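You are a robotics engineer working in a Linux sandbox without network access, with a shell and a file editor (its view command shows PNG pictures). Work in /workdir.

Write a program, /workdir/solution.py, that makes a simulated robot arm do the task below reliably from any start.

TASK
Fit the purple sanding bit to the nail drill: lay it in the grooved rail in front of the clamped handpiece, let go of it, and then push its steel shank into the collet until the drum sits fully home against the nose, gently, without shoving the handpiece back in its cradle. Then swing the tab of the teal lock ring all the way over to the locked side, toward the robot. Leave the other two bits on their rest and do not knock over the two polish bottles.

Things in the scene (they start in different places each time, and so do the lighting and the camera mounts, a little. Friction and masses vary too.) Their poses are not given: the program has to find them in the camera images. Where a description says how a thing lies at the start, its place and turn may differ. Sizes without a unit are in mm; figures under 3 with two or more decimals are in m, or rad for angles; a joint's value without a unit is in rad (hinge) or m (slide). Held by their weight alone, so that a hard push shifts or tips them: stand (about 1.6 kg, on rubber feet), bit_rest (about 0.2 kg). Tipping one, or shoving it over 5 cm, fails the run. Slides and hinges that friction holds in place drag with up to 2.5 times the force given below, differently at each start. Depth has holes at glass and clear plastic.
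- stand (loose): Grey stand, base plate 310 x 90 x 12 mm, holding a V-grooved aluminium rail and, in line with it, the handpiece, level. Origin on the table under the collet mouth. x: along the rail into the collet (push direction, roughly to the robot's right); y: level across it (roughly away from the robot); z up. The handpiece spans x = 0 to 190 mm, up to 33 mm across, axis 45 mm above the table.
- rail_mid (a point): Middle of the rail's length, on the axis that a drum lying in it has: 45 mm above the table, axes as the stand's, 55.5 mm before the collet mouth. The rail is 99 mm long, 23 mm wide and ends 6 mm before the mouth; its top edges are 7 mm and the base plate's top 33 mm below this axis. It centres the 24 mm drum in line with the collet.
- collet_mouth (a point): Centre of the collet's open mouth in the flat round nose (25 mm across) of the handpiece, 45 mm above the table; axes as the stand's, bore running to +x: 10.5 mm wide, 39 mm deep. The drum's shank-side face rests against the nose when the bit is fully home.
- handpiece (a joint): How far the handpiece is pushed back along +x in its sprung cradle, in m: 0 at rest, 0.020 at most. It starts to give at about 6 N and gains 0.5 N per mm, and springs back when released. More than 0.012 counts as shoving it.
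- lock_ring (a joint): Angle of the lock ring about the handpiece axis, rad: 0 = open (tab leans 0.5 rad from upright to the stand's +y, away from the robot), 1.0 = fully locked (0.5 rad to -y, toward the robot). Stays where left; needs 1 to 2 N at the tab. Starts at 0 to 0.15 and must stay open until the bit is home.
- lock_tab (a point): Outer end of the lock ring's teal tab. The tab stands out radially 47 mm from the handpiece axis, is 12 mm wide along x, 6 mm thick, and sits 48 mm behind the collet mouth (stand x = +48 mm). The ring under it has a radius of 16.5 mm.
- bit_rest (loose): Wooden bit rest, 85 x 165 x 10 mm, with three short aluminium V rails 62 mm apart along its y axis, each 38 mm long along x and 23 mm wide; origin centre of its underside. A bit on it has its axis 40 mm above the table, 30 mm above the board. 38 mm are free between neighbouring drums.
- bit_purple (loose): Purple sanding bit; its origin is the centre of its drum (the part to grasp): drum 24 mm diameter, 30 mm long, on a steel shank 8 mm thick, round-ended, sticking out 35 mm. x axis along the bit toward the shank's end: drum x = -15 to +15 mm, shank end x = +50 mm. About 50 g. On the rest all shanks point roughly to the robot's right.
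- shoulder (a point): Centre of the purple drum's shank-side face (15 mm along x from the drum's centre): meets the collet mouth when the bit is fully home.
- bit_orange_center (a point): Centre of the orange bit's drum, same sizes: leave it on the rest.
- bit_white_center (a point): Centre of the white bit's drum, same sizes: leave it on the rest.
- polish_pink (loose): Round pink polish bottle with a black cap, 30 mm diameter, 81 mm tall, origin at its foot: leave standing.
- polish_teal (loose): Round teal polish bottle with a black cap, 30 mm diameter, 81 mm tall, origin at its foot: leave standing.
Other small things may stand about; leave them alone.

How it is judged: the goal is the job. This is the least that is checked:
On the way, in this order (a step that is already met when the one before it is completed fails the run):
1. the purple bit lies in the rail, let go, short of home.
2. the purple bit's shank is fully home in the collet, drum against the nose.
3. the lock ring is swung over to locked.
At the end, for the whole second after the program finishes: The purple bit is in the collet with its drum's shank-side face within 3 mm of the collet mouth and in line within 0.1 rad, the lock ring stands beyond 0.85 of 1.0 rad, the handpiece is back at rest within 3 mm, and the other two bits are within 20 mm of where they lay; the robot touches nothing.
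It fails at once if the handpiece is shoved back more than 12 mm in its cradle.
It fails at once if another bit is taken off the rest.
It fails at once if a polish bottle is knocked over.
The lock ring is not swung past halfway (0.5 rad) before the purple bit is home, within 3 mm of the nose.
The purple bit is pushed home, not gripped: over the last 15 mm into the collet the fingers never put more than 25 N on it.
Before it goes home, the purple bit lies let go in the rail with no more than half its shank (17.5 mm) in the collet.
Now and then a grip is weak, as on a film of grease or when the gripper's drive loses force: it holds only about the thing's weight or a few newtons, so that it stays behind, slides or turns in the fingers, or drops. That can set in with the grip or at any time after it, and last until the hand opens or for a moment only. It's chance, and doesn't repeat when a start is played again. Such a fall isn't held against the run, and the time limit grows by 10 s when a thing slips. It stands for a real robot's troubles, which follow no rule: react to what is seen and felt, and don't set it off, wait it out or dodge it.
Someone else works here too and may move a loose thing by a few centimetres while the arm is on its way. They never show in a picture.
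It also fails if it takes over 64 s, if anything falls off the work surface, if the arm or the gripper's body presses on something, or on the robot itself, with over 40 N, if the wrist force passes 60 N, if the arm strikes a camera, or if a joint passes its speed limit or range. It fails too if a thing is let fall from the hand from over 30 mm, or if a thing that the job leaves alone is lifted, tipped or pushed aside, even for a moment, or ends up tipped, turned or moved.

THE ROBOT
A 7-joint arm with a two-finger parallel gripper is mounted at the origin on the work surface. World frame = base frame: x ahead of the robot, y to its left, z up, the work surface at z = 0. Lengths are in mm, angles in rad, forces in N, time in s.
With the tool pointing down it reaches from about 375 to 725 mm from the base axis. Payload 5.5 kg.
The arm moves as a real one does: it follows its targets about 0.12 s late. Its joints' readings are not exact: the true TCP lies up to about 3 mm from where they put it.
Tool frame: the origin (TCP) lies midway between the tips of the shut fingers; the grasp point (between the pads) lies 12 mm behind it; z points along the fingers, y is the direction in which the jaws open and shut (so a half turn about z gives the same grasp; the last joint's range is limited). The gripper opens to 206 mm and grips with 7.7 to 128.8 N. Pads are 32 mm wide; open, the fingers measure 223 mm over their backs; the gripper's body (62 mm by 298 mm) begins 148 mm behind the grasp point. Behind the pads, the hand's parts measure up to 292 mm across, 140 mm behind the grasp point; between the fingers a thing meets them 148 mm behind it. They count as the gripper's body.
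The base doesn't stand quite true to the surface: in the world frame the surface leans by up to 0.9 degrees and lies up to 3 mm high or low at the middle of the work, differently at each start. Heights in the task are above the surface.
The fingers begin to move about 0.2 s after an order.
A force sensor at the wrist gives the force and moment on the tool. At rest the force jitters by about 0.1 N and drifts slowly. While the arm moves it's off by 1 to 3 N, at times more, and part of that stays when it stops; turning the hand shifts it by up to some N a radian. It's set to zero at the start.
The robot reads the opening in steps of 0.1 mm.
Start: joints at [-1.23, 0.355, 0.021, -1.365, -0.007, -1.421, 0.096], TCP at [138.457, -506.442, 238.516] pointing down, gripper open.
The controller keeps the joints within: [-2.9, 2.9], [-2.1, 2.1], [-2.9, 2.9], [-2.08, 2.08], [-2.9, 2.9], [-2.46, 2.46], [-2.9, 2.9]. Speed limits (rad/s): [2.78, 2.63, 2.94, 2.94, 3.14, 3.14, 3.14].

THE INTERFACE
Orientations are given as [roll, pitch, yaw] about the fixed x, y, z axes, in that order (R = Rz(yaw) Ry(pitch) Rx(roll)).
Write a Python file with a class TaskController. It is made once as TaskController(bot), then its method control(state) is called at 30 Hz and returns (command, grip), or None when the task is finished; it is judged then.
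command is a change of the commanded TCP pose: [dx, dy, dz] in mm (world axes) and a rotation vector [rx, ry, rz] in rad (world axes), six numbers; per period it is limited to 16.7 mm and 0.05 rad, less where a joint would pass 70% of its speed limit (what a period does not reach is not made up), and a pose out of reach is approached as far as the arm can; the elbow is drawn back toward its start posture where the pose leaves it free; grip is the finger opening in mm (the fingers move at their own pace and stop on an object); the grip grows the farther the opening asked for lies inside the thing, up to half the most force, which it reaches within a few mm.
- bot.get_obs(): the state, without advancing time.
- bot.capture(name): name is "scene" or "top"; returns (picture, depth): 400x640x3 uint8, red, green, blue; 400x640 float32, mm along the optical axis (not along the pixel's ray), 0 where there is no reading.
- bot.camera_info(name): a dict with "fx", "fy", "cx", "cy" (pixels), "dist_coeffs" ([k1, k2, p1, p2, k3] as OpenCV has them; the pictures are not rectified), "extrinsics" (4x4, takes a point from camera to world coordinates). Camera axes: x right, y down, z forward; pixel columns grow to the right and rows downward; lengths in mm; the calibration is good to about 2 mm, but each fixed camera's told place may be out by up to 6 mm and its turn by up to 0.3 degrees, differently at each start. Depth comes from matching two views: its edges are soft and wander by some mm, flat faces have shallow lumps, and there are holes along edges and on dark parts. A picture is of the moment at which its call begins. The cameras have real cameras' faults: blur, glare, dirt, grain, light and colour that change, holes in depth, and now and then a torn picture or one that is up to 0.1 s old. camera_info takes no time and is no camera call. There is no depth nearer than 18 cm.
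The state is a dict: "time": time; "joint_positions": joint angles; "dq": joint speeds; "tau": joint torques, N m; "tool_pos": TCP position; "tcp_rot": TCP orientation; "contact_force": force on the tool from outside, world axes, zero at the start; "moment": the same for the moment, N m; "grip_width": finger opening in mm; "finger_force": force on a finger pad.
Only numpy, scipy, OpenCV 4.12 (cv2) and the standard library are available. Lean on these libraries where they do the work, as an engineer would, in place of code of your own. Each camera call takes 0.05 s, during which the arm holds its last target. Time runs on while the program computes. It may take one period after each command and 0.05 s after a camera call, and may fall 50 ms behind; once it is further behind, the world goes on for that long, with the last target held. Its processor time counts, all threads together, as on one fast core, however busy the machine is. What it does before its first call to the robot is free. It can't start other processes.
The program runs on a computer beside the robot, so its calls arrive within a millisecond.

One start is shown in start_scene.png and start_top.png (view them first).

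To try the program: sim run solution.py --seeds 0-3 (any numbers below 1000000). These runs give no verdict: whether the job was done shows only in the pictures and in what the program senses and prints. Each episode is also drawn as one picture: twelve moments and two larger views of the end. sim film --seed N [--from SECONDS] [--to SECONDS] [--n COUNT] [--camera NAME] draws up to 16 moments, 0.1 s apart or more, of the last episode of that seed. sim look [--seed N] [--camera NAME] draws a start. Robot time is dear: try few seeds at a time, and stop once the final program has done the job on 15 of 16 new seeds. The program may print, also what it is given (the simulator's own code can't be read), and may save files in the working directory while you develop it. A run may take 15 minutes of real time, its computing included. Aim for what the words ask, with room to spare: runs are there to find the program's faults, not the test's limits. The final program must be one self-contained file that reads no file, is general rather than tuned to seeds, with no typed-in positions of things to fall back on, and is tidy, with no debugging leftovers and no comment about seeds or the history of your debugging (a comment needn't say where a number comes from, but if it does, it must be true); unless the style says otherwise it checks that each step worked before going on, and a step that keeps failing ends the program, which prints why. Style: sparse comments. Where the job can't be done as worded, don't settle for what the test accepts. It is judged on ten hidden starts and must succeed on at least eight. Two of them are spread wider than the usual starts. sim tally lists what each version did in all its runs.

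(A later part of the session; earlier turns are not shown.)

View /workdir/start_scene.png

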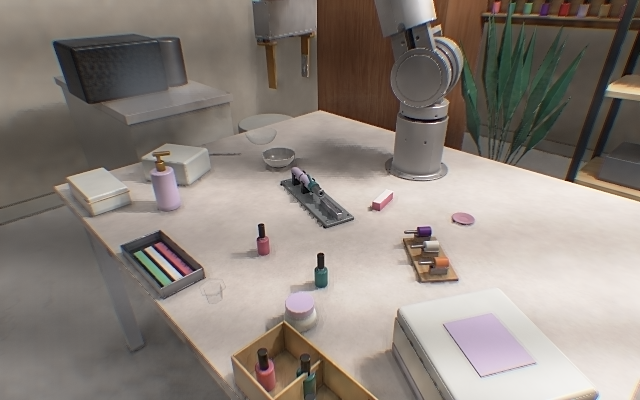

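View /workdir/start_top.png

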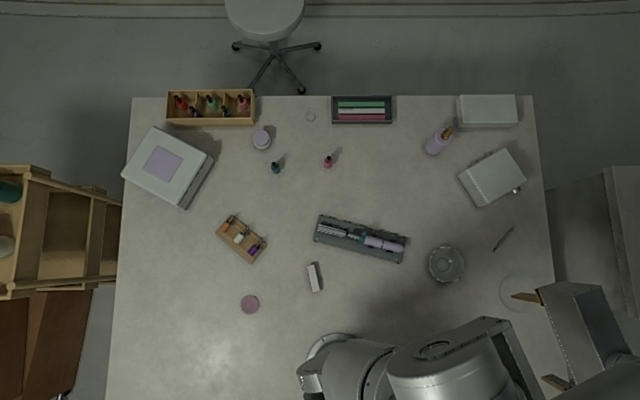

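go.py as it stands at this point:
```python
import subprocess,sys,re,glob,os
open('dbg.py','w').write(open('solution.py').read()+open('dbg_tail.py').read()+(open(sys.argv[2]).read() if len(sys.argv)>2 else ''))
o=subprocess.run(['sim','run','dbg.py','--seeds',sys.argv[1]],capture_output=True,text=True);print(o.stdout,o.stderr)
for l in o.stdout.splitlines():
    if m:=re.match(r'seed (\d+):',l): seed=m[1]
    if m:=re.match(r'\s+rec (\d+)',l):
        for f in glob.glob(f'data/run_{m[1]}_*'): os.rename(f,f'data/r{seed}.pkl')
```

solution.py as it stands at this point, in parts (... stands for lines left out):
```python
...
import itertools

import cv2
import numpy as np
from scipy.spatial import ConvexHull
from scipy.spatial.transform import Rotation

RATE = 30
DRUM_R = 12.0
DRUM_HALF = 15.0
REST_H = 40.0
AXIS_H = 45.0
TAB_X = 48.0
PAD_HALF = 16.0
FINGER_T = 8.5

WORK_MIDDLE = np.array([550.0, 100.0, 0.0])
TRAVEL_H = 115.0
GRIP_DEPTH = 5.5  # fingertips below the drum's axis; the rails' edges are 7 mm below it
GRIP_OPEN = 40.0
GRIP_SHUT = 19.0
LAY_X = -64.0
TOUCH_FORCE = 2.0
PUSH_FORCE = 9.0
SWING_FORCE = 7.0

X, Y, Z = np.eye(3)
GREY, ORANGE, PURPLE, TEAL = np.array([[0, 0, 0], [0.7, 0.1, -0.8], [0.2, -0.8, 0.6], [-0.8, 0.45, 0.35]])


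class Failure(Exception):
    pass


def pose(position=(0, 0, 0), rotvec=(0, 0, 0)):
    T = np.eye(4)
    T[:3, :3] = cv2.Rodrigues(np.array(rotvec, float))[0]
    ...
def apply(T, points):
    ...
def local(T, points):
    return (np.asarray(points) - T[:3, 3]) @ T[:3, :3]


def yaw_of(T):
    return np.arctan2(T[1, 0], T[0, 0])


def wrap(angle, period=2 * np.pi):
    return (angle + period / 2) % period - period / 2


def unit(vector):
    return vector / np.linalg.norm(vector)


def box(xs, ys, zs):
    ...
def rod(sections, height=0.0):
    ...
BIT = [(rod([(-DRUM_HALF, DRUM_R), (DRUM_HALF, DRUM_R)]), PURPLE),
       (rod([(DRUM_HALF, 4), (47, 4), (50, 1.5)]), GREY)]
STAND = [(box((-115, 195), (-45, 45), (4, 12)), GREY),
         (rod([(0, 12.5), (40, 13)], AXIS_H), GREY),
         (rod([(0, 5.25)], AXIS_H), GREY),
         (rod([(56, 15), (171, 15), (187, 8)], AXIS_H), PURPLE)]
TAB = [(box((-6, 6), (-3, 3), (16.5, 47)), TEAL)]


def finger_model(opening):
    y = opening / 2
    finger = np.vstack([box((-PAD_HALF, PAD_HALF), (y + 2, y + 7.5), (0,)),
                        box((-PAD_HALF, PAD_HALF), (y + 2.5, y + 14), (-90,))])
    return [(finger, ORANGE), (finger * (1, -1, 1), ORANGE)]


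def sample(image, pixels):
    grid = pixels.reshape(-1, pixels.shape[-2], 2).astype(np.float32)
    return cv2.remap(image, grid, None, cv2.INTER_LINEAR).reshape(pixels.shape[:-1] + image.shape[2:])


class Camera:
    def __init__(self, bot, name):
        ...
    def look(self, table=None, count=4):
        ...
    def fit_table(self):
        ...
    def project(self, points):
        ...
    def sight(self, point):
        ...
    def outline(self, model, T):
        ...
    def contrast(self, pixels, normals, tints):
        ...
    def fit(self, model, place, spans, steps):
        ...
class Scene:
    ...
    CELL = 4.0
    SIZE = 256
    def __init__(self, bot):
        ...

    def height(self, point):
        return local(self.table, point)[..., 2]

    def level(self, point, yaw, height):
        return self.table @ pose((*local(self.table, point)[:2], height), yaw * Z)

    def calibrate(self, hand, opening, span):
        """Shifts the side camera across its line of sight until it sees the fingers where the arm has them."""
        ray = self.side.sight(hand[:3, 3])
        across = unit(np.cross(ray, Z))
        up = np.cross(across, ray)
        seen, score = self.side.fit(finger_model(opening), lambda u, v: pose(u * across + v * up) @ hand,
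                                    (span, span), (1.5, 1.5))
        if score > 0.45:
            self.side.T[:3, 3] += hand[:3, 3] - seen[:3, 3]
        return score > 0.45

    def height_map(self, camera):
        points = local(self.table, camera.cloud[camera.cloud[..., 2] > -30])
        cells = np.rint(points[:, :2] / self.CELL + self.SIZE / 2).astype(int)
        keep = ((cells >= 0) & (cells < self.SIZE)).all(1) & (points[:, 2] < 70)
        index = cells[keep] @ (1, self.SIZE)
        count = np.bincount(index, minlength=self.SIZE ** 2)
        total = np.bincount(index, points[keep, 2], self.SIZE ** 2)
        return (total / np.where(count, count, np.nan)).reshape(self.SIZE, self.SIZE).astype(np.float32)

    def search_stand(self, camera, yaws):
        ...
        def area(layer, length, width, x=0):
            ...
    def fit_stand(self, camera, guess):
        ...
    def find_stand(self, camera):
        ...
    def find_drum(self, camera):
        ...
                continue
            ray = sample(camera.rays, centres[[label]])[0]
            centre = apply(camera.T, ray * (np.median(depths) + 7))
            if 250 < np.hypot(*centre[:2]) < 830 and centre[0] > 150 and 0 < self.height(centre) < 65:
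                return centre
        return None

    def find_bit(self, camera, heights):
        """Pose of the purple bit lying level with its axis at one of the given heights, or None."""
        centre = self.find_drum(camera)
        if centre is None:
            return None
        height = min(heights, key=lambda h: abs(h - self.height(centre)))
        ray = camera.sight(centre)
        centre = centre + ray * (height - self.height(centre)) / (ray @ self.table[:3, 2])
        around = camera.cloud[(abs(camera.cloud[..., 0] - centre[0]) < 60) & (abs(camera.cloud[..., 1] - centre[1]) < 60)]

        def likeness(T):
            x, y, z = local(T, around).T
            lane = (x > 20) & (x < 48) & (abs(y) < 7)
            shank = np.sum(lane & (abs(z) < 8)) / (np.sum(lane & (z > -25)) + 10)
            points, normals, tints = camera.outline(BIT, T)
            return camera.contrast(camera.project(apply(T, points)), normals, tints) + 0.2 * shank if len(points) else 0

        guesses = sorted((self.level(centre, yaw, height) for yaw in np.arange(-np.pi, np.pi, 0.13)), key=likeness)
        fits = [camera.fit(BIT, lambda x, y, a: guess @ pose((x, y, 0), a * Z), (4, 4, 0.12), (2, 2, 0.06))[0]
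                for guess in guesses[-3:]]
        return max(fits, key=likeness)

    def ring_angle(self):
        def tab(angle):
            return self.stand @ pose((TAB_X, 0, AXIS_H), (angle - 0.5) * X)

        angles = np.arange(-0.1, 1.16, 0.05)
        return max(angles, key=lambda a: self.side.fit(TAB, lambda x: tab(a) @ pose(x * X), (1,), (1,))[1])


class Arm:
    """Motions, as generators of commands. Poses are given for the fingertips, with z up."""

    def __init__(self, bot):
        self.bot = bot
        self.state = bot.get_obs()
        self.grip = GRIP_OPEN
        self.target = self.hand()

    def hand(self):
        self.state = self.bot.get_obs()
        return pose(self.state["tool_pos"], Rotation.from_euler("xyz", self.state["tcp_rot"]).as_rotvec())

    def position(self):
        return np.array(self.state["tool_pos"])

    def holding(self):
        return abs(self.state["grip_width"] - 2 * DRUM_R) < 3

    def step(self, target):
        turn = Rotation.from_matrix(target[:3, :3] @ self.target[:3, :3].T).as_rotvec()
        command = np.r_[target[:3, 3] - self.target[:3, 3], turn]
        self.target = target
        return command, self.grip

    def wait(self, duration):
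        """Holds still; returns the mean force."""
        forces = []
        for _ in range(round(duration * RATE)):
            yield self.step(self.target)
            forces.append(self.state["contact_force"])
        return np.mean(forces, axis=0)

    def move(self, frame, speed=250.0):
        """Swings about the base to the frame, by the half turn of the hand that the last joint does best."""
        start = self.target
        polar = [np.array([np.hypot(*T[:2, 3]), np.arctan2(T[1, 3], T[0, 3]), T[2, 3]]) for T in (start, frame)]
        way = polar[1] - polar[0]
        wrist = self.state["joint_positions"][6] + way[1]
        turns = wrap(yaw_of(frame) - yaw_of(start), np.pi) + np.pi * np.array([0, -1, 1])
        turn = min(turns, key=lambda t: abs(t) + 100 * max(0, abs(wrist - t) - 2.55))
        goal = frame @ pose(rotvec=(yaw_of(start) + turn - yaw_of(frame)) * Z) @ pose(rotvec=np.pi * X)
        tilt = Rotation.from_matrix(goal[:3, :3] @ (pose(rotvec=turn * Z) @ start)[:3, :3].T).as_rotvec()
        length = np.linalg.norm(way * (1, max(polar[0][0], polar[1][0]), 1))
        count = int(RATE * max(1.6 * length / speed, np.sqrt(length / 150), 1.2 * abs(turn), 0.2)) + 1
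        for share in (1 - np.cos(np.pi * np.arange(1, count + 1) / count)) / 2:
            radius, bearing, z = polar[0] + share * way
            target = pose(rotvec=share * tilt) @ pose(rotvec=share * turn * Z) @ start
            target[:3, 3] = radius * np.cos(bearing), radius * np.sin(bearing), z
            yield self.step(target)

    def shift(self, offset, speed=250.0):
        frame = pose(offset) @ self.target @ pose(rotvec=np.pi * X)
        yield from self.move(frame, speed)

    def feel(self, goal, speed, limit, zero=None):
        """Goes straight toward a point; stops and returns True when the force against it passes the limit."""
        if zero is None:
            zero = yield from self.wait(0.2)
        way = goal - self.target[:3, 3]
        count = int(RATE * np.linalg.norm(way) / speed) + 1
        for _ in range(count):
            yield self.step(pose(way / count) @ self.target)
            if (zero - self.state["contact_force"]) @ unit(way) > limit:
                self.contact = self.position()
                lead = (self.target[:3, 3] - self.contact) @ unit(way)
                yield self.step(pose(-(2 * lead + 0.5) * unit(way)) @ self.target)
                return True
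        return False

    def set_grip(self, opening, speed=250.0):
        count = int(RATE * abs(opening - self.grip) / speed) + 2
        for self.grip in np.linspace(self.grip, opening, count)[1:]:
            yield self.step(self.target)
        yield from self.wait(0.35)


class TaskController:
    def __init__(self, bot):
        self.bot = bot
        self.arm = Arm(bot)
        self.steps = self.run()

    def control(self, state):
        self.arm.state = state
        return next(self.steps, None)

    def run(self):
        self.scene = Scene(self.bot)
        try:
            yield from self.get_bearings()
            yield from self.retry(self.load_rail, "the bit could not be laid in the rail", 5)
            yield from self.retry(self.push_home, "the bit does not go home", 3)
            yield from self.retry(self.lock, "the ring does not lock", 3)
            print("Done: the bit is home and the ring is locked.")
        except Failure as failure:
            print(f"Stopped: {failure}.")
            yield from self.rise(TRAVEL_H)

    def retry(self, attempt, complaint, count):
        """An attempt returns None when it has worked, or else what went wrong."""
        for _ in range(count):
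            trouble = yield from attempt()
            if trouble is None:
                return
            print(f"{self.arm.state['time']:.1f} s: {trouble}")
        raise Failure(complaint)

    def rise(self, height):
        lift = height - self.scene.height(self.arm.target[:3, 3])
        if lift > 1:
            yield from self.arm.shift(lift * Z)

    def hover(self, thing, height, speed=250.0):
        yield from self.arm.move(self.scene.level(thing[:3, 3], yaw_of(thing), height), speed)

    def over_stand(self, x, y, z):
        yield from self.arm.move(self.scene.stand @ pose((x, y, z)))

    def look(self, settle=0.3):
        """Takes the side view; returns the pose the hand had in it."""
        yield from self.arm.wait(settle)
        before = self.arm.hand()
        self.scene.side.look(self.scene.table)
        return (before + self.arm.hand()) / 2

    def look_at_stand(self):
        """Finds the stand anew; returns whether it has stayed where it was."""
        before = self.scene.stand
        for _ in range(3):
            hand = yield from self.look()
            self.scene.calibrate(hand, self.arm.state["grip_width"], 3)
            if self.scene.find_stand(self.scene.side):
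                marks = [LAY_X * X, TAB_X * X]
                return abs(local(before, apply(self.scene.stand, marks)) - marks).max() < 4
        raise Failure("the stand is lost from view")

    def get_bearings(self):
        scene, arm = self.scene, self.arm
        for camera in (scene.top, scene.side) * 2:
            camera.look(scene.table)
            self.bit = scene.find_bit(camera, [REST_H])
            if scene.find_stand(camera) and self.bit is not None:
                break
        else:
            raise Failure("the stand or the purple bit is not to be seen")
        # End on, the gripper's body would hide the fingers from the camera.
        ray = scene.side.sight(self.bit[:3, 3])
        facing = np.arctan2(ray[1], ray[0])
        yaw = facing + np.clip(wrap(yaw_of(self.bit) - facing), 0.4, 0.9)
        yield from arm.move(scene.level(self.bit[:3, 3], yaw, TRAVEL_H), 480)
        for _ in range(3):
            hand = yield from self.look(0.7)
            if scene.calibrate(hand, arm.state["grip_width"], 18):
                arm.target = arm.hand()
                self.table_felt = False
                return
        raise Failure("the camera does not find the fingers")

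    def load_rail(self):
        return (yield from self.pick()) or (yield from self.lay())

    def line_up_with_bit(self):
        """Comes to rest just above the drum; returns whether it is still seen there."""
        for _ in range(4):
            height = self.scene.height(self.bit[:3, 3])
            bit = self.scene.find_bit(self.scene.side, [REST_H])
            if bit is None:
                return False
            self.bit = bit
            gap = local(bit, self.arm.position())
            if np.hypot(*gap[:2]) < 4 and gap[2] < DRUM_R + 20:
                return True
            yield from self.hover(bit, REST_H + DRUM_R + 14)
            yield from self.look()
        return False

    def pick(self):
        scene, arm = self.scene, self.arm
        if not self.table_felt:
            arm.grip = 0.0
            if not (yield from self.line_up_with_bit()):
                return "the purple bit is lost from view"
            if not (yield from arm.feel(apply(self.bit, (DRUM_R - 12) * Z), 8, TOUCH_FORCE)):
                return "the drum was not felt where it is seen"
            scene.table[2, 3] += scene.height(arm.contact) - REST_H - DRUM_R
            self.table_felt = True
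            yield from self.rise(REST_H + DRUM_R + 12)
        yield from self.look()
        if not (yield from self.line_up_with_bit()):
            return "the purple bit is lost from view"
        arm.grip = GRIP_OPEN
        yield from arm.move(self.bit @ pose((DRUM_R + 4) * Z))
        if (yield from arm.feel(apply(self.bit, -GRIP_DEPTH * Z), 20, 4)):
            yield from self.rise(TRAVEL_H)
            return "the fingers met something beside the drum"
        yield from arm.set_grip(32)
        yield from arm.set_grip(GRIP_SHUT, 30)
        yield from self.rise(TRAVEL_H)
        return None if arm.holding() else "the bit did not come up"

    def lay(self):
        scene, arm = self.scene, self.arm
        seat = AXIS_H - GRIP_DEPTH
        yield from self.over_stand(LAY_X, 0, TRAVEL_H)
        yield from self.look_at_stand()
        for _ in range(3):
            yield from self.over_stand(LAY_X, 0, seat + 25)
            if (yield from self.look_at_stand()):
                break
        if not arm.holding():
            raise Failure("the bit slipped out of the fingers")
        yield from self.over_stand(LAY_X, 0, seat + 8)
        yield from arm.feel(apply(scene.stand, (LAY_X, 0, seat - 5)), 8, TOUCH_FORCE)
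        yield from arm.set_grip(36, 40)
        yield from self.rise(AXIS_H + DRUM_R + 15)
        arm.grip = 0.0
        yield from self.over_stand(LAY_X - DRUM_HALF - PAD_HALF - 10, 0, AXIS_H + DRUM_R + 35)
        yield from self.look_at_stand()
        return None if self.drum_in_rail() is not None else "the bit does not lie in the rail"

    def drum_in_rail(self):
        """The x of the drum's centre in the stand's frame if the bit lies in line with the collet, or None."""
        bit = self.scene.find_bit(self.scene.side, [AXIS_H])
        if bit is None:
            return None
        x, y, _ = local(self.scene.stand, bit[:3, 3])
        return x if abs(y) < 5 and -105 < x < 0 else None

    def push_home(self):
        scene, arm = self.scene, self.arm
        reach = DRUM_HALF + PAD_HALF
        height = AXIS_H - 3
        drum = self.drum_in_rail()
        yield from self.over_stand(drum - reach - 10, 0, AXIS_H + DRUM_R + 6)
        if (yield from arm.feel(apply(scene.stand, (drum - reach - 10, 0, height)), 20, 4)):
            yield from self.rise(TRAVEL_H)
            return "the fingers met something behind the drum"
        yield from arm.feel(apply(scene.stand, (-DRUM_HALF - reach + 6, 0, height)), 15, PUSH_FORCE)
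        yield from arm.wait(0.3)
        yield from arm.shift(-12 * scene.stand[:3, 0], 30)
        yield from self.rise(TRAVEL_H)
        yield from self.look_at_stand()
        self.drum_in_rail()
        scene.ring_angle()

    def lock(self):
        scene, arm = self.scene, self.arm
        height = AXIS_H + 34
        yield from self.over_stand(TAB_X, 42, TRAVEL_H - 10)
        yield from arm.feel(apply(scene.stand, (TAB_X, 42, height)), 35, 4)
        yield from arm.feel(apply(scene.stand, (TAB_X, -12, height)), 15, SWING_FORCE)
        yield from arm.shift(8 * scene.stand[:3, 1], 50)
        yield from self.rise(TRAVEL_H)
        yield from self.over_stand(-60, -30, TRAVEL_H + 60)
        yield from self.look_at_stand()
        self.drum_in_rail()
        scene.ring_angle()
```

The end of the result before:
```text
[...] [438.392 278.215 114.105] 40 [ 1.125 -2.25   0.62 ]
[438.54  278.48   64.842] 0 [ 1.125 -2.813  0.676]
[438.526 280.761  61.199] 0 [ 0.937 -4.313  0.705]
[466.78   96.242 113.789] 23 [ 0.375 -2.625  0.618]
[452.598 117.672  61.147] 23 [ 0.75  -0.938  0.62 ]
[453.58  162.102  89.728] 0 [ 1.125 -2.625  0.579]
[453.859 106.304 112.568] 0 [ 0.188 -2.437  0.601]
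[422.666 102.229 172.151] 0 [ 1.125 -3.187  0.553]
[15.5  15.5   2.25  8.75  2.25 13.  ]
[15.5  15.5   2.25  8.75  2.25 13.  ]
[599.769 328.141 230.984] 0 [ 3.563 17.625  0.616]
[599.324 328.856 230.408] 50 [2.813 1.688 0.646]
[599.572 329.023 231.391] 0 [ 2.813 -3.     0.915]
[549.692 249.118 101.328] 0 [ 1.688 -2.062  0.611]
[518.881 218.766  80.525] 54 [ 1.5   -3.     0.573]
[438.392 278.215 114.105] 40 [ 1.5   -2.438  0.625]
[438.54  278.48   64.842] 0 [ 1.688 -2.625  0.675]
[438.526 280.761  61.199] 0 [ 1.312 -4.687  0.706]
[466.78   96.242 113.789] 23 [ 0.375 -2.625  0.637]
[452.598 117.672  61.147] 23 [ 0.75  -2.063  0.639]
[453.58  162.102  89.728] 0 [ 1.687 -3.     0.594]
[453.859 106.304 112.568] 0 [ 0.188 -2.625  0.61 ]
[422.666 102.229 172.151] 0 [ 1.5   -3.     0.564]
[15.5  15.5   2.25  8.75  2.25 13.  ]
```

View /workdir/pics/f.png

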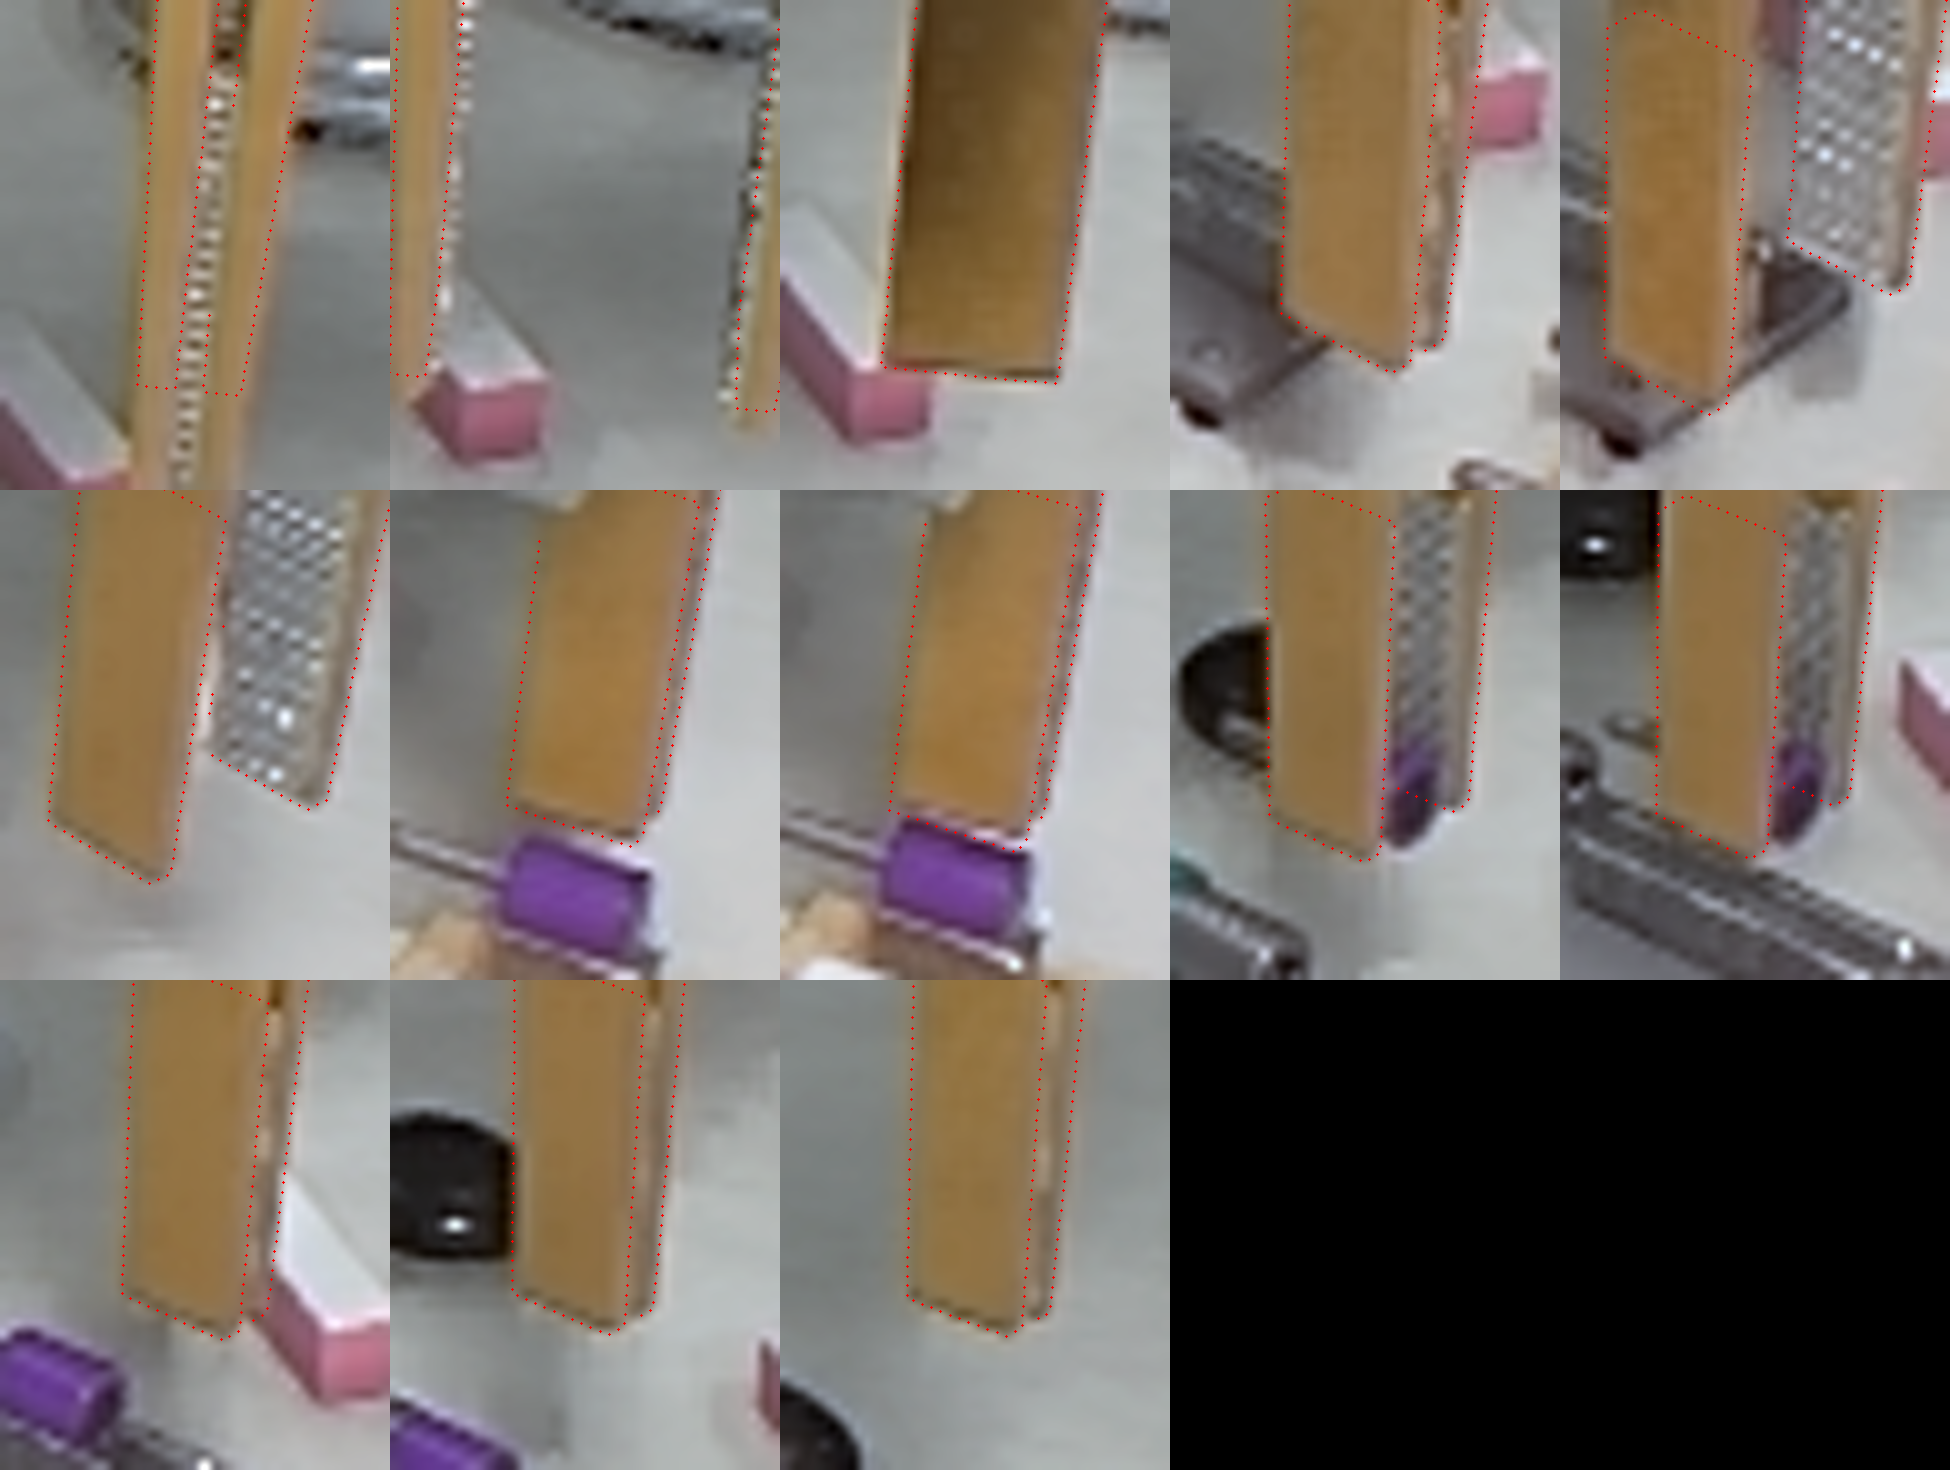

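```bash
cd /workdir; python3 - <<'E'
s=open('solution.py').read()
def rep(a,b):
    global s
    assert a in s,a
    s=s.replace(a,b)
def between(a,b,new):
    global s
    i=s.index(a);j=s.index(b,i) if b else len(s)
    s=s[:i]+new+s[j:]
between("RATE = 30","X, Y, Z =",'''RATE = 30
DRUM_R = 12.0
DRUM_HALF = 15.0
BOARD_H = 10.0
PLATE_H = 12.0
REST_H = 40.0
AXIS_H = 45.0
TAB_X = 48.0
TAB_R = 47.0
PAD_HALF = 16.0
FINGER_T = 8.5

WORK_MIDDLE = np.array([550.0, 100.0, 0.0])
TRAVEL_H = 105.0
GRIP_DEPTH = 5.0  # fingertips below the drum's axis; the rails' edges are 7 mm below it
GRIP_OPEN = 38.0
GRIP_SHUT = 19.0
LAY_X = -62.0
TOUCH_FORCE = 1.5
BUMP_FORCE = 3.0
PUSH_FORCE = 2.5  # the stand can slide on its feet before the handpiece gives

''')
between("def finger_model","def sample",'''def finger_model(opening):
    finger = np.vstack([box((-15.5, 15.5), (2.25, 8.75), (0,)), box((-15.5, 15.5), (2.25, 11.5), (-55,))])
    finger += opening / 2 * Y
    return [(finger, ORANGE), (finger * (1, -1, 1), ORANGE)]


''')
between("    def calibrate","    def height_map",'''    def calibrate(self, hand, opening, span, gain):
        """Shifts the side camera across its line of sight so that it sees the fingers where the arm has them."""
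        ray = self.side.sight(hand[:3, 3])
        across = unit(np.cross(ray, Z))
        up = np.cross(across, ray)
        edge_on = abs(hand[:3, 0] @ across) < 0.5
        seen, score = self.side.fit(finger_model(opening), lambda u, v: pose(u * across + v * up * (not edge_on)) @ hand,
                                    (span, span), (1.5, 1.5))
        if score > 0.45:
            self.side.T[:3, 3] += gain * (hand[:3, 3] - seen[:3, 3])
        return score > 0.45

''')
between("    def find_bit","    def ring_angle",'''    def resting_height(self, centre):
        """Height of the axis of a drum seen near this point, by what it can be lying on."""
        x, y, z = local(self.stand, centre)
        heights = (PLATE_H + DRUM_R, AXIS_H) if abs(x - 40) < 155 and abs(y) < 45 else (DRUM_R, BOARD_H + DRUM_R, REST_H)
        return min(heights, key=lambda h: abs(h - z))

    def find_bit(self, camera, height=None, heading=0.0, spread=np.pi):
        """Pose of the purple bit, lying level with its shank within spread of the heading, or None."""
        centre = self.find_drum(camera)
        if centre is None:
            return None
        height = height or self.resting_height(centre)
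        ray = camera.sight(centre)
        centre = centre + ray * (height - self.height(centre)) / (ray @ self.table[:3, 2])
        around = camera.cloud[cv2.inRange(camera.cloud, centre - 60, centre + 60) > 0]

        def likeness(T):
            x, y, z = local(T, around).T
            lane = (x > 20) & (x < 48) & (abs(y) < 7)
            shank = np.sum(lane & (abs(z) < 8)) / (np.sum(lane & (z > -25)) + 10)
            points, normals, tints = camera.outline(BIT, T)
            return camera.contrast(camera.project(apply(T, points)), normals, tints) + 0.2 * shank if len(points) else 0

        yaws = heading + np.arange(-spread, spread, 0.13)
        guesses = sorted((self.level(centre, yaw, height) for yaw in yaws), key=likeness)
        fits = [camera.fit(BIT, lambda x, y, a: guess @ pose((x, y, 0), a * Z), (4, 4, 0.12), (2, 2, 0.06))[0]
                for guess in guesses[-3:]]
        return max(fits, key=likeness)

    def drum_in_rail(self):
        """The x of the drum's centre in the stand's frame if it lies in the rail, or None."""
        centre = self.find_drum(self.side)
        if centre is None or abs(self.height(centre) - AXIS_H) > 10:
            return None
        ray = self.side.sight(centre)
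        guess = self.level(centre + ray * (AXIS_H - self.height(centre)) / ray[2], yaw_of(self.stand), AXIS_H)
        drum, _ = self.side.fit(BIT[:1], lambda x, y: guess @ pose((x, y, 0)), (6, 6), (1.5, 1.5))
        x, y, _ = local(self.stand, drum[:3, 3])
        return x if abs(y) < 6 and -105 < x < 0 else None

''')
between("class Arm:",None,'''class Arm:
    """Motions, as generators of commands. Frames are given for the fingertips, with z up."""

    def __init__(self, bot):
        self.bot = bot
        self.grip = GRIP_OPEN
        self.half_turn = 0.0
        self.target = self.hand()
        self.contact = None
        self.forces = []

    def hand(self):
        self.state = self.bot.get_obs()
        return pose(self.state["tool_pos"], Rotation.from_euler("xyz", self.state["tcp_rot"]).as_rotvec())

    def position(self):
        return np.array(self.state["tool_pos"])

    def holding(self):
        return abs(self.state["grip_width"] - 2 * DRUM_R) < 3

    def wrist_for(self, frame, half_turn):
        """The last joint's angle with the hand at the frame."""
        swing = bearing_of(frame) - bearing_of(self.target)
        return wrap(self.state["joint_positions"][6] + swing - (yaw_of(frame) + half_turn - yaw_of(self.target)))

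    def choose_half_turn(self, frames):
        self.half_turn = min((0.0, np.pi), key=lambda turn: max(2.3, *(abs(self.wrist_for(f, turn)) for f in frames))
                             + 0.05 * abs(wrap(yaw_of(frames[0]) + turn - yaw_of(self.target))))

    def step(self, target):
        turn = Rotation.from_matrix(target[:3, :3] @ self.target[:3, :3].T).as_rotvec()
        command = np.r_[target[:3, 3] - self.target[:3, 3], turn]
        self.target = target
        return command, self.grip

    def wait(self, duration):
        """Holds still; returns the mean force."""
        forces = []
        for _ in range(round(duration * RATE)):
            yield self.step(self.target)
            forces.append(self.state["contact_force"])
        return np.mean(forces, axis=0)

    def move(self, frame, speed=300.0):
        """Swings about the base to the frame, turning the hand the way round that the last joint allows."""
        start = self.target
        goal = frame @ pose(rotvec=self.half_turn * Z) @ pose(rotvec=np.pi * X)
        here, there = (np.array([np.hypot(*T[:2, 3]), bearing_of(T), T[2, 3]]) for T in (start, goal))
        way = there - here
        turn = self.state["joint_positions"][6] + way[1] - self.wrist_for(frame, self.half_turn)
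        tilt = Rotation.from_matrix(goal[:3, :3] @ (pose(rotvec=turn * Z) @ start)[:3, :3].T).as_rotvec()
        length = np.linalg.norm(way * (1, max(here[0], there[0]), 1))
        for share in ease(max(1.6 * length / speed, np.sqrt(length / 150), 1.15 * abs(turn))):
            radius, bearing, z = here + share * way
            target = pose(rotvec=share * tilt) @ pose(rotvec=share * turn * Z) @ start
            target[:3, 3] = radius * np.cos(bearing), radius * np.sin(bearing), z
            yield self.step(target)

    def shift(self, offset):
        start = self.target
        for share in ease(np.sqrt(np.linalg.norm(offset) / 150)):
            yield self.step(pose(share * offset) @ start)

    def feel(self, goal, speed, limit, zero):
        """Goes straight toward a point; stops and returns True when the force against it passes zero by the limit."""
        way = goal - self.target[:3, 3]
        count = int(RATE * np.linalg.norm(way) / speed) + 1
        self.forces = []
        for _ in range(count):
            yield self.step(pose(way / count) @ self.target)
            self.forces.append(self.state["contact_force"])
            # The wrist sensor errs in motion, so it needs a margin unless the fingers feel something too.
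            margin = 0 if self.state["finger_force"] > 0.3 else 3
            if (zero - self.forces[-1]) @ unit(way) > limit + margin:
                self.contact = self.position()
                lead = (self.target[:3, 3] - self.contact) @ unit(way)
                yield self.step(pose(-(2 * abs(lead) + 0.5) * unit(way)) @ self.target)
                return True
        return False

    def set_grip(self, opening, speed):
        count = int(RATE * abs(opening - self.grip) / speed) + 2
        for self.grip in np.linspace(self.grip, opening, count)[1:]:
            yield self.step(self.target)
        yield from self.wait(0.25)


class TaskController:
    def __init__(self, bot):
        self.bot = bot
        self.arm = Arm(bot)
        self.scene = None
        self.bit = None
        self.drum_x = None
        self.table_felt = False
        self.steps = self.run()

    def control(self, state):
        self.arm.state = state
        return next(self.steps, None)

    def run(self):
        self.scene = Scene(self.bot)
        try:
            yield from self.retry(self.survey, 3, "the stand and the purple bit were not found")
            yield from self.retry(self.find_fingers, 3, "the camera could not be matched to the arm")
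            yield from self.retry(self.load_rail, 5, "the bit could not be laid in the rail")
            yield from self.retry(self.push_home, 3, "the bit does not go home")
            yield from self.retry(self.lock, 3, "the ring does not lock")
            print("Done: the bit is home and the ring is locked.")
        except Failure as failure:
            print(f"Stopped: {failure}.")
            yield from self.rise(TRAVEL_H)

    def retry(self, attempt, count, complaint):
        """An attempt is told how often it has failed; it returns None when it has worked, or else what went wrong."""
        for failures in range(count):
            trouble = yield from attempt(failures)
            if trouble is None:
                return
            print(f"{self.arm.state['time']:.1f} s: {trouble}.")
            yield from self.rise(TRAVEL_H)
        raise Failure(complaint)

    def rise(self, height):
        lift = height - self.scene.height(self.arm.target[:3, 3])
        if lift > 1:
            yield from self.arm.shift(lift * Z)

    def look(self, settle=0.3):
        """Takes the side view; returns the pose the hand had in it."""
        yield from self.arm.wait(settle)
        before = self.arm.hand()
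        self.scene.side.look(self.scene.table)
        return (before + self.arm.hand()) / 2

    def look_at_stand(self, calibrate=False):
        for _ in range(3):
            hand = yield from self.look()
            if calibrate:
                self.scene.calibrate(hand, self.arm.state["grip_width"], span=3, gain=0.4)
            if self.scene.find_stand(self.scene.side):
                return
        raise Failure("the stand is lost from view")

    def line_up_with_stand(self, point, calibrate=False):
        """Goes to a point of the stand's frame, and follows if the stand has been moved meanwhile."""
        for _ in range(4):
            frame = self.scene.stand @ pose(point)
            yield from self.arm.move(frame)
            yield from self.look_at_stand(calibrate)
            if np.linalg.norm(apply(self.scene.stand, point) - frame[:3, 3]) < 5:
                return
        raise Failure("the stand does not keep still")

    def survey(self, failures):
        scene = self.scene
        camera = scene.side if failures % 2 else scene.top
        yield self.arm.step(self.arm.target)
        camera.look(scene.table)
        if not scene.find_stand(camera):
            return "the stand is not to be seen"
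        self.bit = scene.find_bit(camera, REST_H, -np.pi / 2, np.pi / 2)
        return "the purple bit is not to be seen" if self.bit is None else None

    def find_fingers(self, failures):
        """Shows the fingers to the side camera at a slant: face on, the gripper's body hides them."""
        scene, arm = self.scene, self.arm
        ray = scene.side.sight(self.bit[:3, 3])
        facing = np.arctan2(ray[1], ray[0])
        yaw = facing + np.clip(wrap(yaw_of(self.bit) - facing), 0.75, 1.0)
        show = scene.level(self.bit[:3, 3], yaw, 125 + 25 * failures)
        arm.choose_half_turn([show, self.bit, scene.stand])
        yield from arm.move(show, 480)
        hand = yield from self.look(0.6)
        arm.target = arm.hand()
        found = scene.calibrate(hand, arm.state["grip_width"], span=18, gain=1)
        return None if found else "the fingers are not to be seen"

    def load_rail(self, failures):
        if failures and not self.arm.holding():
            self.arm.grip = GRIP_OPEN
            yield from self.look_at_stand()
            if self.lies_ready():
                return None
            if not (yield from self.search_for_bit()):
                return "the purple bit is not to be seen within reach"
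        trouble = None if self.arm.holding() else (yield from self.pick())
        return trouble or (yield from self.lay())

    def lies_ready(self):
        self.drum_x = self.scene.drum_in_rail()
        return self.drum_x is not None and self.drum_x < -DRUM_HALF - 21

    def search_for_bit(self):
        scene, arm = self.scene, self.arm
        bit = scene.find_bit(scene.side)
        if bit is None or scene.height(bit[:3, 3]) < REST_H - 5:
            yield from arm.move(pose(rotvec=(-0.75 - bearing_of(arm.target)) * Z) @ scene.level(
                arm.target[:3, 3], yaw_of(arm.target) - arm.half_turn, 220), 480)
            yield from self.look_at_stand()
            scene.top.look(scene.table)
            seen, _ = scene.fit_stand(scene.top, scene.search_stand(scene.top, [yaw_of(scene.stand)]))
            scene.top.T[:3, 3] += scene.stand[:3, 3] - seen[:3, 3]
            bit = scene.find_bit(scene.top)
            if bit is None:
                bit = scene.find_bit(scene.side)
        if bit is None or not 340 < np.hypot(*bit[:2, 3]) < 770:
            return False
        self.bit = bit
        arm.choose_half_turn([bit, scene.stand])
        arm.grip = 0.0
        yield from arm.move(scene.level(bit[:3, 3], yaw_of(bit), TRAVEL_H), 480)
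        yield from self.look()
        return True

    def line_up_with_bit(self, height):
        """Brings the shut fingers just above the drum, following it if it has moved; open, they would hide it."""
        scene, arm = self.scene, self.arm
        for _ in range(5):
            bit = scene.find_bit(scene.side, height, yaw_of(self.bit), 0.6)
            self.bit = scene.level(self.bit[:3, 3], yaw_of(self.bit), height) if bit is None else bit
            x, y, z = local(self.bit, arm.position())
            if np.hypot(x, y) < 5 and z < DRUM_R + 20:
                return True
            yield from arm.move(self.bit @ pose((DRUM_R + 11) * Z))
            yield from self.look()
        return False

    def pick(self):
        scene, arm = self.scene, self.arm
        arm.grip = 0.0
        if not (yield from self.line_up_with_bit(scene.height(self.bit[:3, 3]))):
            return "the purple bit does not keep still"
        zero = yield from arm.wait(0.1)
        if not (yield from arm.feel(self.bit[:3, 3], 8, TOUCH_FORCE, zero)):
            return "the drum is not felt where it is seen"
        height = scene.height(arm.contact) - DRUM_R
        if not self.table_felt:
            scene.table[2, 3] += height - REST_H
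            height, self.table_felt = REST_H, True
        yield from self.rise(height + DRUM_R + 12)
        yield from self.look(0.2)
        if not (yield from self.line_up_with_bit(height)):
            return "the purple bit does not keep still"
        arm.grip = GRIP_OPEN
        yield from arm.move(self.bit @ pose((DRUM_R + 5) * Z))
        zero = yield from arm.wait(0.15)
        if (yield from arm.feel(apply(self.bit, -GRIP_DEPTH * Z), 20, BUMP_FORCE, zero)):
            return "the fingers met something beside the drum"
        yield from arm.set_grip(GRIP_SHUT, 35)
        if not arm.holding():
            yield from arm.set_grip(GRIP_OPEN, 100)
            return "the fingers did not close on the drum"
        yield from self.rise(TRAVEL_H)
        return None if arm.holding() else "the bit did not come up"

    def lay(self):
        scene, arm = self.scene, self.arm
        seat = np.array([LAY_X, 0, AXIS_H - GRIP_DEPTH])
        yield from arm.move(scene.stand @ pose((LAY_X, 0, TRAVEL_H)))
        if arm.holding():
            yield from self.look_at_stand(calibrate=True)
            yield from self.line_up_with_stand(seat + 32 * Z, calibrate=True)
        if not arm.holding():
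            return "the bit slipped out of the fingers"
        zero = yield from arm.wait(0.1)
        if (yield from arm.feel(apply(scene.stand, seat + 6 * Z), 20, BUMP_FORCE, zero)):
            # The bit has turned in the fingers and its shank is down first: a light grip lets it turn back.
            yield from arm.set_grip(2 * DRUM_R - 0.2, 35)
            yield from arm.feel(apply(scene.stand, seat), 10, 8, zero)
        else:
            yield from arm.feel(apply(scene.stand, seat - 6 * Z), 8, TOUCH_FORCE, zero)
        if local(scene.stand, arm.position())[2] > seat[2] + 20:
            yield from arm.set_grip(GRIP_SHUT, 35)
            return "the bit met something above the rail"
        yield from arm.set_grip(GRIP_OPEN - 4, 35)
        yield from self.rise(AXIS_H + DRUM_R + 12)
        arm.grip = 0.0
        yield from arm.move(scene.stand @ pose((LAY_X - 40, 0, AXIS_H + 50)))
        yield from self.look_at_stand(calibrate=True)
        return None if self.lies_ready() else "the bit does not lie in the rail"

    def push_home(self, failures):
        """Pushes the drum's back with the edge of the shut fingers until it meets the nose."""
        scene, arm = self.scene, self.arm

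        def behind(drum_x):
            return np.array([drum_x - DRUM_HALF - PAD_HALF, 0, AXIS_H - 2])

        start = behind(self.drum_x - 9)
        yield from self.line_up_with_stand(start + 22 * Z)
        zero = yield from arm.wait(0.1)
        met = False
        if not (yield from arm.feel(apply(scene.stand, start), 22, BUMP_FORCE, zero)):
            limit = PUSH_FORCE + 1.5 * failures
            for drum_x, speed in ((-DRUM_HALF - 6, 22), (-DRUM_HALF + 6, 7)):
                met = met or (yield from arm.feel(apply(scene.stand, behind(drum_x)), speed, limit, zero))
            yield from arm.shift(-5 * scene.stand[:3, 0])
        yield from self.rise(TRAVEL_H)
        yield from self.look_at_stand()
        self.drum_x = scene.drum_in_rail()
        if self.drum_x is None:
            raise Failure("the bit has left the rail")
        if not met:
            return "the drum was not felt to meet the nose"
        felt_gap = behind(-DRUM_HALF)[0] - local(scene.stand, arm.contact)[0]
        seen_gap = -DRUM_HALF - self.drum_x
        return None if (felt_gap + seen_gap) / 2 < 3 else "the drum stopped short of the nose"

    def lock(self, failures):
        """Sweeps the tab over with a finger's back, along the tab's own arc so as not to rub, until its stop is felt."""
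        scene, arm = self.scene, self.arm

        def against(angle):
            lean = angle - 0.5
            radius = TAB_R - 10 - 6 * max(lean, 0)
            y = 3 * np.cos(lean) - (radius if lean > 0 else TAB_R) * np.sin(lean)
            return np.array([TAB_X, y + FINGER_T, AXIS_H + radius * np.cos(lean)])

        start = against(0) + 8 * Y
        yield from self.line_up_with_stand((*start[:2], TRAVEL_H))
        zero = yield from arm.wait(0.1)
        if (yield from arm.feel(apply(scene.stand, start), 25, BUMP_FORCE, zero)):
            return "the fingers met something beside the tab"
        for angle in (0, 0.25, 0.5, 0.65, 0.82):
            if (yield from arm.feel(apply(scene.stand, against(angle)), 25, 9, zero)):
                break
        else:
            drag = np.median(arm.forces, axis=0)
            yield from arm.feel(apply(scene.stand, against(1.15)), 7, 1.5 + failures, drag)
        yield from arm.shift(6 * scene.stand[:3, 1])
        yield from self.rise(TRAVEL_H)
        yield from arm.move(scene.stand @ pose((0, -40, TRAVEL_H + 50)))
        yield from self.look_at_stand()
        if scene.ring_angle() < 0.88:
            return "the tab is not all the way over"
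        self.drum_x = scene.drum_in_rail()
        if self.drum_x is None or self.drum_x < -DRUM_HALF - 6:
            raise Failure("the ring is locked, but the bit is no longer seen home")
        return None
''')
rep('''def wrap(angle, period=2 * np.pi):
    return (angle + period / 2) % period - period / 2
''','''def bearing_of(T):
    return np.arctan2(T[1, 3], T[0, 3])


def wrap(angle):
    return (angle + np.pi) % (2 * np.pi) - np.pi


def ease(duration):
    count = int(RATE * duration) + 1
    return (1 - np.cos(np.pi * np.arange(1, count + 1) / count)) / 2
''')
open('solution.py','w').write(s)
E
python3 go.py 0-2
```

```text
seed 0: ran (36.43 s, 0.87 s of it while the program computed)
  peaks (forces smoothed over 0.04 s; joint_speed as a share of its limit): {'wrist_N': 10.18, 'joint_speed': 0.25}
  printed:
      [0.9] find_stand (True, (array([ 544.47, -144.94,   -2.78]), '-1.859'), ['0.61'])
      [0.9] find_bit (array([601.74, 357.11,  42.76]), '-1.497', ['0.68', '0.77', '0.76'])
      [6.0] finger [-5.08  1.17  4.3 ] 0.90
      [6.0] find_bit (array([593.14, 350.31,  42.71]), '-1.507', ['0.80', '0.71', '0.80'])
      [7.2] find_bit (array([592.85, 350.28,  42.71]), '-1.512', ['0.73', '0.69', '0.77'])
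      [8.5] feel from 7.3 True short [ 0.3   0.03 14.47] in stand [-489.22  -94.54   54.47]
      [9.2] find_bit (array([596.02, 351.97,  45.37]), '-1.529', ['0.63', '0.76', '0.76'])
      [10.7] feel from 9.5 False short [-0.13  0.11  2.03] in stand [-491.59  -92.34   39.67]
      [15.3] finger [ 0.15 -0.11  0.  ] 0.72
      [15.4] find_stand (True, (array([ 540.87, -147.03,   -0.15]), '-1.859'), ['0.62', '0.62'])
      [16.4] finger [0. 0. 0.] 0.76
      [16.5] find_stand (True, (array([ 540.96, -147.05,   -0.15]), '-1.862'), ['0.61', '0.60'])
      [17.9] feel from 16.6 False short [-0.13  0.11  2.05] in stand [-62.09  -0.17  48.05]
      [18.6] feel from 17.9 True short [-0.31  0.07  7.51] in stand [-62.05  -0.37  41.51]
      [20.8] finger [-0.15  0.11  0.  ] 0.72
      [20.9] find_stand (True, (array([ 540.5 , -146.43,   -0.14]), '-1.864'), ['0.63', '0.63'])
      [20.9] drum_in_rail -61.5
      [21.9] find_stand (True, (array([ 540.37, -147.37,   -0.15]), '-1.862'), ['0.60', '0.60'])
      [23.1] feel from 22.0 False short [-0.02 -0.05  2.36] in stand [-101.43   -0.02   45.36]
      [25.3] feel from 23.1 False short [0.51 2.32 0.01] in stand [-54.37  -0.17  42.98]
      [26.1] feel from 25.3 True short [2.21 8.08 0.01] in stand [-48.37  -0.2   42.92]
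      [27.5] find_stand (True, (array([ 541.16, -145.98,   -0.14]), '-1.864'), ['0.61', '0.60'])
      [27.5] drum_in_rail -12.4
      [29.0] find_stand (True, (array([ 540.83, -146.2 ,   -0.14]), '-1.864'), ['0.61', '0.61'])
      [30.2] feel from 29.1 False short [0.09 0.69 2.58] in stand [47.29 41.53 80.05]
      [30.6] feel from 30.2 False short [ 0.92  0.45 -4.12] in stand [47.34 34.44 73.35]
      [31.0] feel from 30.6 False short [ 2.24 -1.96 -0.6 ] in stand [49.24 25.76 80.28]
      [31.5] feel from 31.0 False short [ 2.3  -0.37 -0.37] in stand [47.69 13.81 81.64]
      [31.7] feel from 31.5 False short [ 2.35 -0.51  0.66] in stand [47.8   8.46 81.37]
      [32.0] feel from 31.7 False short [ 2.03 -0.54  0.92] in stand [47.92  2.41 79.23]
      [33.0] feel from 32.0 True short [ 4.35 -1.31  3.33] in stand [47.96 -4.63 74.71]
      [35.0] find_stand (True, (array([ 540.8 , -147.17,   -0.15]), '-1.864'), ['0.61', '0.61'])
      [35.0] ring_angle 1.0
      [35.1] drum_in_rail -13.1
    Done: the bit is home and the ring is locked.
      rec 21269
seed 1: ran (37.33 s, 1.39 s of it while the program computed)
  peaks (forces smoothed over 0.04 s; joint_speed as a share of its limit): {'wrist_N': 10.36, 'joint_speed': 0.29}
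  printed:
      [0.9] find_stand (True, (array([633.39,  56.03,  -1.22]), '-1.299'), ['0.72'])
      [0.9] find_bit None
    0.6 s: the purple bit is not to be seen.
      [1.2] find_stand (True, (array([647.53,  53.01,  -1.41]), '-1.314'), ['0.60', '0.64'])
      [1.2] find_bit (array([481.07, 315.73,  41.61]), '-1.817', ['0.89', '0.89', '0.89'])
      [5.7] finger [ 1.45  2.09 -3.66] 1.02
      [5.8] find_bit (array([474.88, 310.95,  41.67]), '-1.814', ['0.96', '0.94', '0.97'])
      [6.9] find_bit (array([475.32, 311.46,  41.67]), '-1.819', ['0.92', '0.90', '0.92'])
      [8.7] feel from 7.0 True short [-0.28 -0.2  10.68] in stand [-293.91 -101.91   50.68]
      [9.4] find_bit (array([473.8 , 310.91,  40.54]), '-1.809', ['0.92', '0.87', '0.92'])
      [10.9] feel from 9.8 False short [-0.2   0.08  2.06] in stand [-293.95 -103.26   35.92]
      [14.4] finger [ 0.05  1.19 -1.41] 0.87
      [14.5] find_stand (True, (array([640.85,  45.12,  -2.5 ]), '-1.309'), ['0.67', '0.67'])
      [15.5] finger [-0.21  0.33 -0.15] 0.86
      [15.6] find_stand (True, (array([640.93,  44.82,  -2.5 ]), '-1.309'), ['0.65', '0.65'])
      [17.0] feel from 15.7 False short [-0.19  0.11  2.02] in stand [-62.16  -0.18  48.02]
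      [17.8] feel from 17.0 True short [-0.48 -0.1   6.74] in stand [-62.07  -0.57  40.74]
      [20.0] finger [ 0.49 -0.03 -0.47] 0.85
      [20.1] find_stand (True, (array([640.35,  44.67,  -2.49]), '-1.307'), ['0.66', '0.66'])
      [20.1] drum_in_rail -62.0
      [21.2] find_stand (True, (array([640.45,  44.69,  -2.49]), '-1.309'), ['0.65', '0.45'])
      [22.3] feel from 21.3 False short [-0.12  0.1   2.33] in stand [-102.13   -0.11   45.32]
      [24.6] feel from 22.3 False short [-0.88  2.44 -0.05] in stand [-54.59  -0.22  42.94]
      [25.2] feel from 24.6 True short [-2.69  9.13 -0.02] in stand [-49.51  -0.24  42.91]
      [26.6] find_stand (True, (array([640.57,  44.6 ,  -2.49]), '-1.309'), ['0.65', '0.65'])
      [26.6] drum_in_rail -19.4
    26.5 s: the drum stopped short of the nose.
      [27.8] find_stand (True, (array([640.55,  44.66,  -2.49]), '-1.310'), ['0.65', '0.65'])
      [28.9] feel from 27.9 False short [-0.08  0.09  2.33] in stand [-59.48  -0.08  45.33]
      [29.3] feel from 28.9 False short [-2.34  5.39 -0.6 ] in stand [-57.81  -0.86  42.35]
      [29.8] feel from 29.3 True short [-2.24  9.32 -0.14] in stand [-49.58   0.24  42.8 ]
      [31.3] find_stand (True, (array([640.79,  44.72,  -2.5 ]), '-1.310'), ['0.65', '0.65'])
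      [31.3] drum_in_rail -19.6
    31.2 s: the drum stopped short of the nose.
      [32.5] find_stand (True, (array([640.55,  44.66,  -2.49]), '-1.310'), ['0.64', '0.64'])
      [33.6] feel from 32.6 False short [-0.07  0.09  2.32] in stand [-59.74  -0.07  45.32]
      [34.0] feel from 33.6 False short [-2.39  5.45 -0.63] in stand [-57.88  -0.9   42.32]
      [34.5] feel from 34.0 True short [-2.29  9.46 -0.18] in stand [-49.73   0.23  42.76]
      [36.0] find_stand (True, (array([640.79,  44.72,  -2.5 ]), '-1.310'), ['0.65', '0.65'])
      [36.0] drum_in_rail -19.6
    35.9 s: the drum stopped short of the nose.
    Stopped: the bit does not go home.
      rec 21273
seed 2: ran (35.32 s, 0.88 s of it while the program computed)
  peaks (forces smoothed over 0.04 s; joint_speed as a share of its limit): {'wrist_N': 11.6, 'joint_speed': 0.29}; upsets: ['stand was moved 19 mm at 2.9 s']
  printed:
      [0.8] find_stand (True, (array([ 612.28, -157.15,   -3.26]), '-1.812'), ['0.67'])
      [0.8] find_bit (array([599.55, 214.57,  41.74]), '-1.809', ['0.78', '0.76', '0.78'])
      [5.2] finger [-1.65  6.6  -4.62] 0.90
      [5.2] find_bit (array([592.45, 209.05,  41.64]), '-1.857', ['0.78', '0.80', '0.77'])
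      [6.3] find_bit (array([594.71, 212.07,  41.69]), '-1.874', ['0.83', '0.82', '0.84'])
      [8.1] feel from 6.5 True short [-1.32 -1.53 11.06] in stand [-353.33 -106.02   51.08]
      [8.8] find_bit None
      [10.2] feel from 9.2 False short [-0.21  0.16  2.09] in stand [-355.11 -105.34   36.36]
      [14.0] finger [0. 0. 0.] 0.75
      [14.1] find_stand (True, (array([ 623.89, -165.19,   -4.05]), '-1.812'), ['0.56', '0.65'])
      [15.1] finger [ 0.32 -0.2   0.  ] 0.70
      [15.2] find_stand (True, (array([ 624.12, -164.66,   -4.04]), '-1.814'), ['0.66', '0.66'])
      [16.6] feel from 15.3 False short [-0.07  0.24  1.93] in stand [-62.24  -0.13  47.93]
      [17.3] feel from 16.6 True short [-0.69 -0.73  7.23] in stand [-61.23  -0.49  41.25]
      [19.5] finger [-0.16  0.1   0.  ] 0.63
      [19.6] find_stand (True, (array([ 623.79, -165.19,   -4.05]), '-1.814'), ['0.65', '0.65'])
      [19.6] drum_in_rail -56.5
      [20.7] find_stand (True, (array([ 623.79, -165.19,   -4.05]), '-1.814'), ['0.64', '0.64'])
      [21.8] feel from 20.8 False short [-0.17 -0.74  2.35] in stand [-95.73   0.01  45.36]
      [23.9] feel from 21.8 False short [0.36 2.36 0.01] in stand [-54.38  -0.22  42.97]
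      [24.9] feel from 23.9 True short [1.34 6.32 0.01] in stand [-46.45  -0.22  42.92]
      [26.3] find_stand (True, (array([ 624.18, -164.64,   -4.04]), '-1.814'), ['0.63', '0.60'])
      [26.3] drum_in_rail -15.2
      [27.8] find_stand (True, (array([ 624.14, -164.82,   -4.05]), '-1.814'), ['0.67', '0.67'])
      [29.0] feel from 27.9 False short [0.11 0.69 2.54] in stand [47.26 41.61 80.  ]
      [29.4] feel from 29.0 False short [-0.14 -1.42 -4.49] in stand [49.48 33.87 73.  ]
      [29.8] feel from 29.4 False short [ 2.6  -0.83 -0.6 ] in stand [48.19 25.76 80.26]
      [30.3] feel from 29.8 False short [ 2.13 -0.38 -0.43] in stand [47.87 13.66 81.57]
      [30.5] feel from 30.3 False short [ 2.22 -0.45  0.67] in stand [47.89  8.34 81.36]
      [30.8] feel from 30.5 False short [ 2.03 -0.45  0.94] in stand [47.93  2.39 79.24]
      [31.9] feel from 30.8 True short [ 3.84 -0.94  2.96] in stand [47.94 -5.19 74.31]
      [33.9] find_stand (True, (array([ 624.22, -164.52,   -4.04]), '-1.814'), ['0.65', '0.61'])
      [33.9] ring_angle 1.0
      [33.9] drum_in_rail -12.2
    Done: the bit is home and the ring is locked.
      rec 21272
seed 0 drawn, picture: /workdir/pics/film_17_0.png
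seed 1 drawn, picture: /workdir/pics/film_17_1.png
seed 2 drawn, picture: /workdir/pics/film_17_2.png
3 run
```

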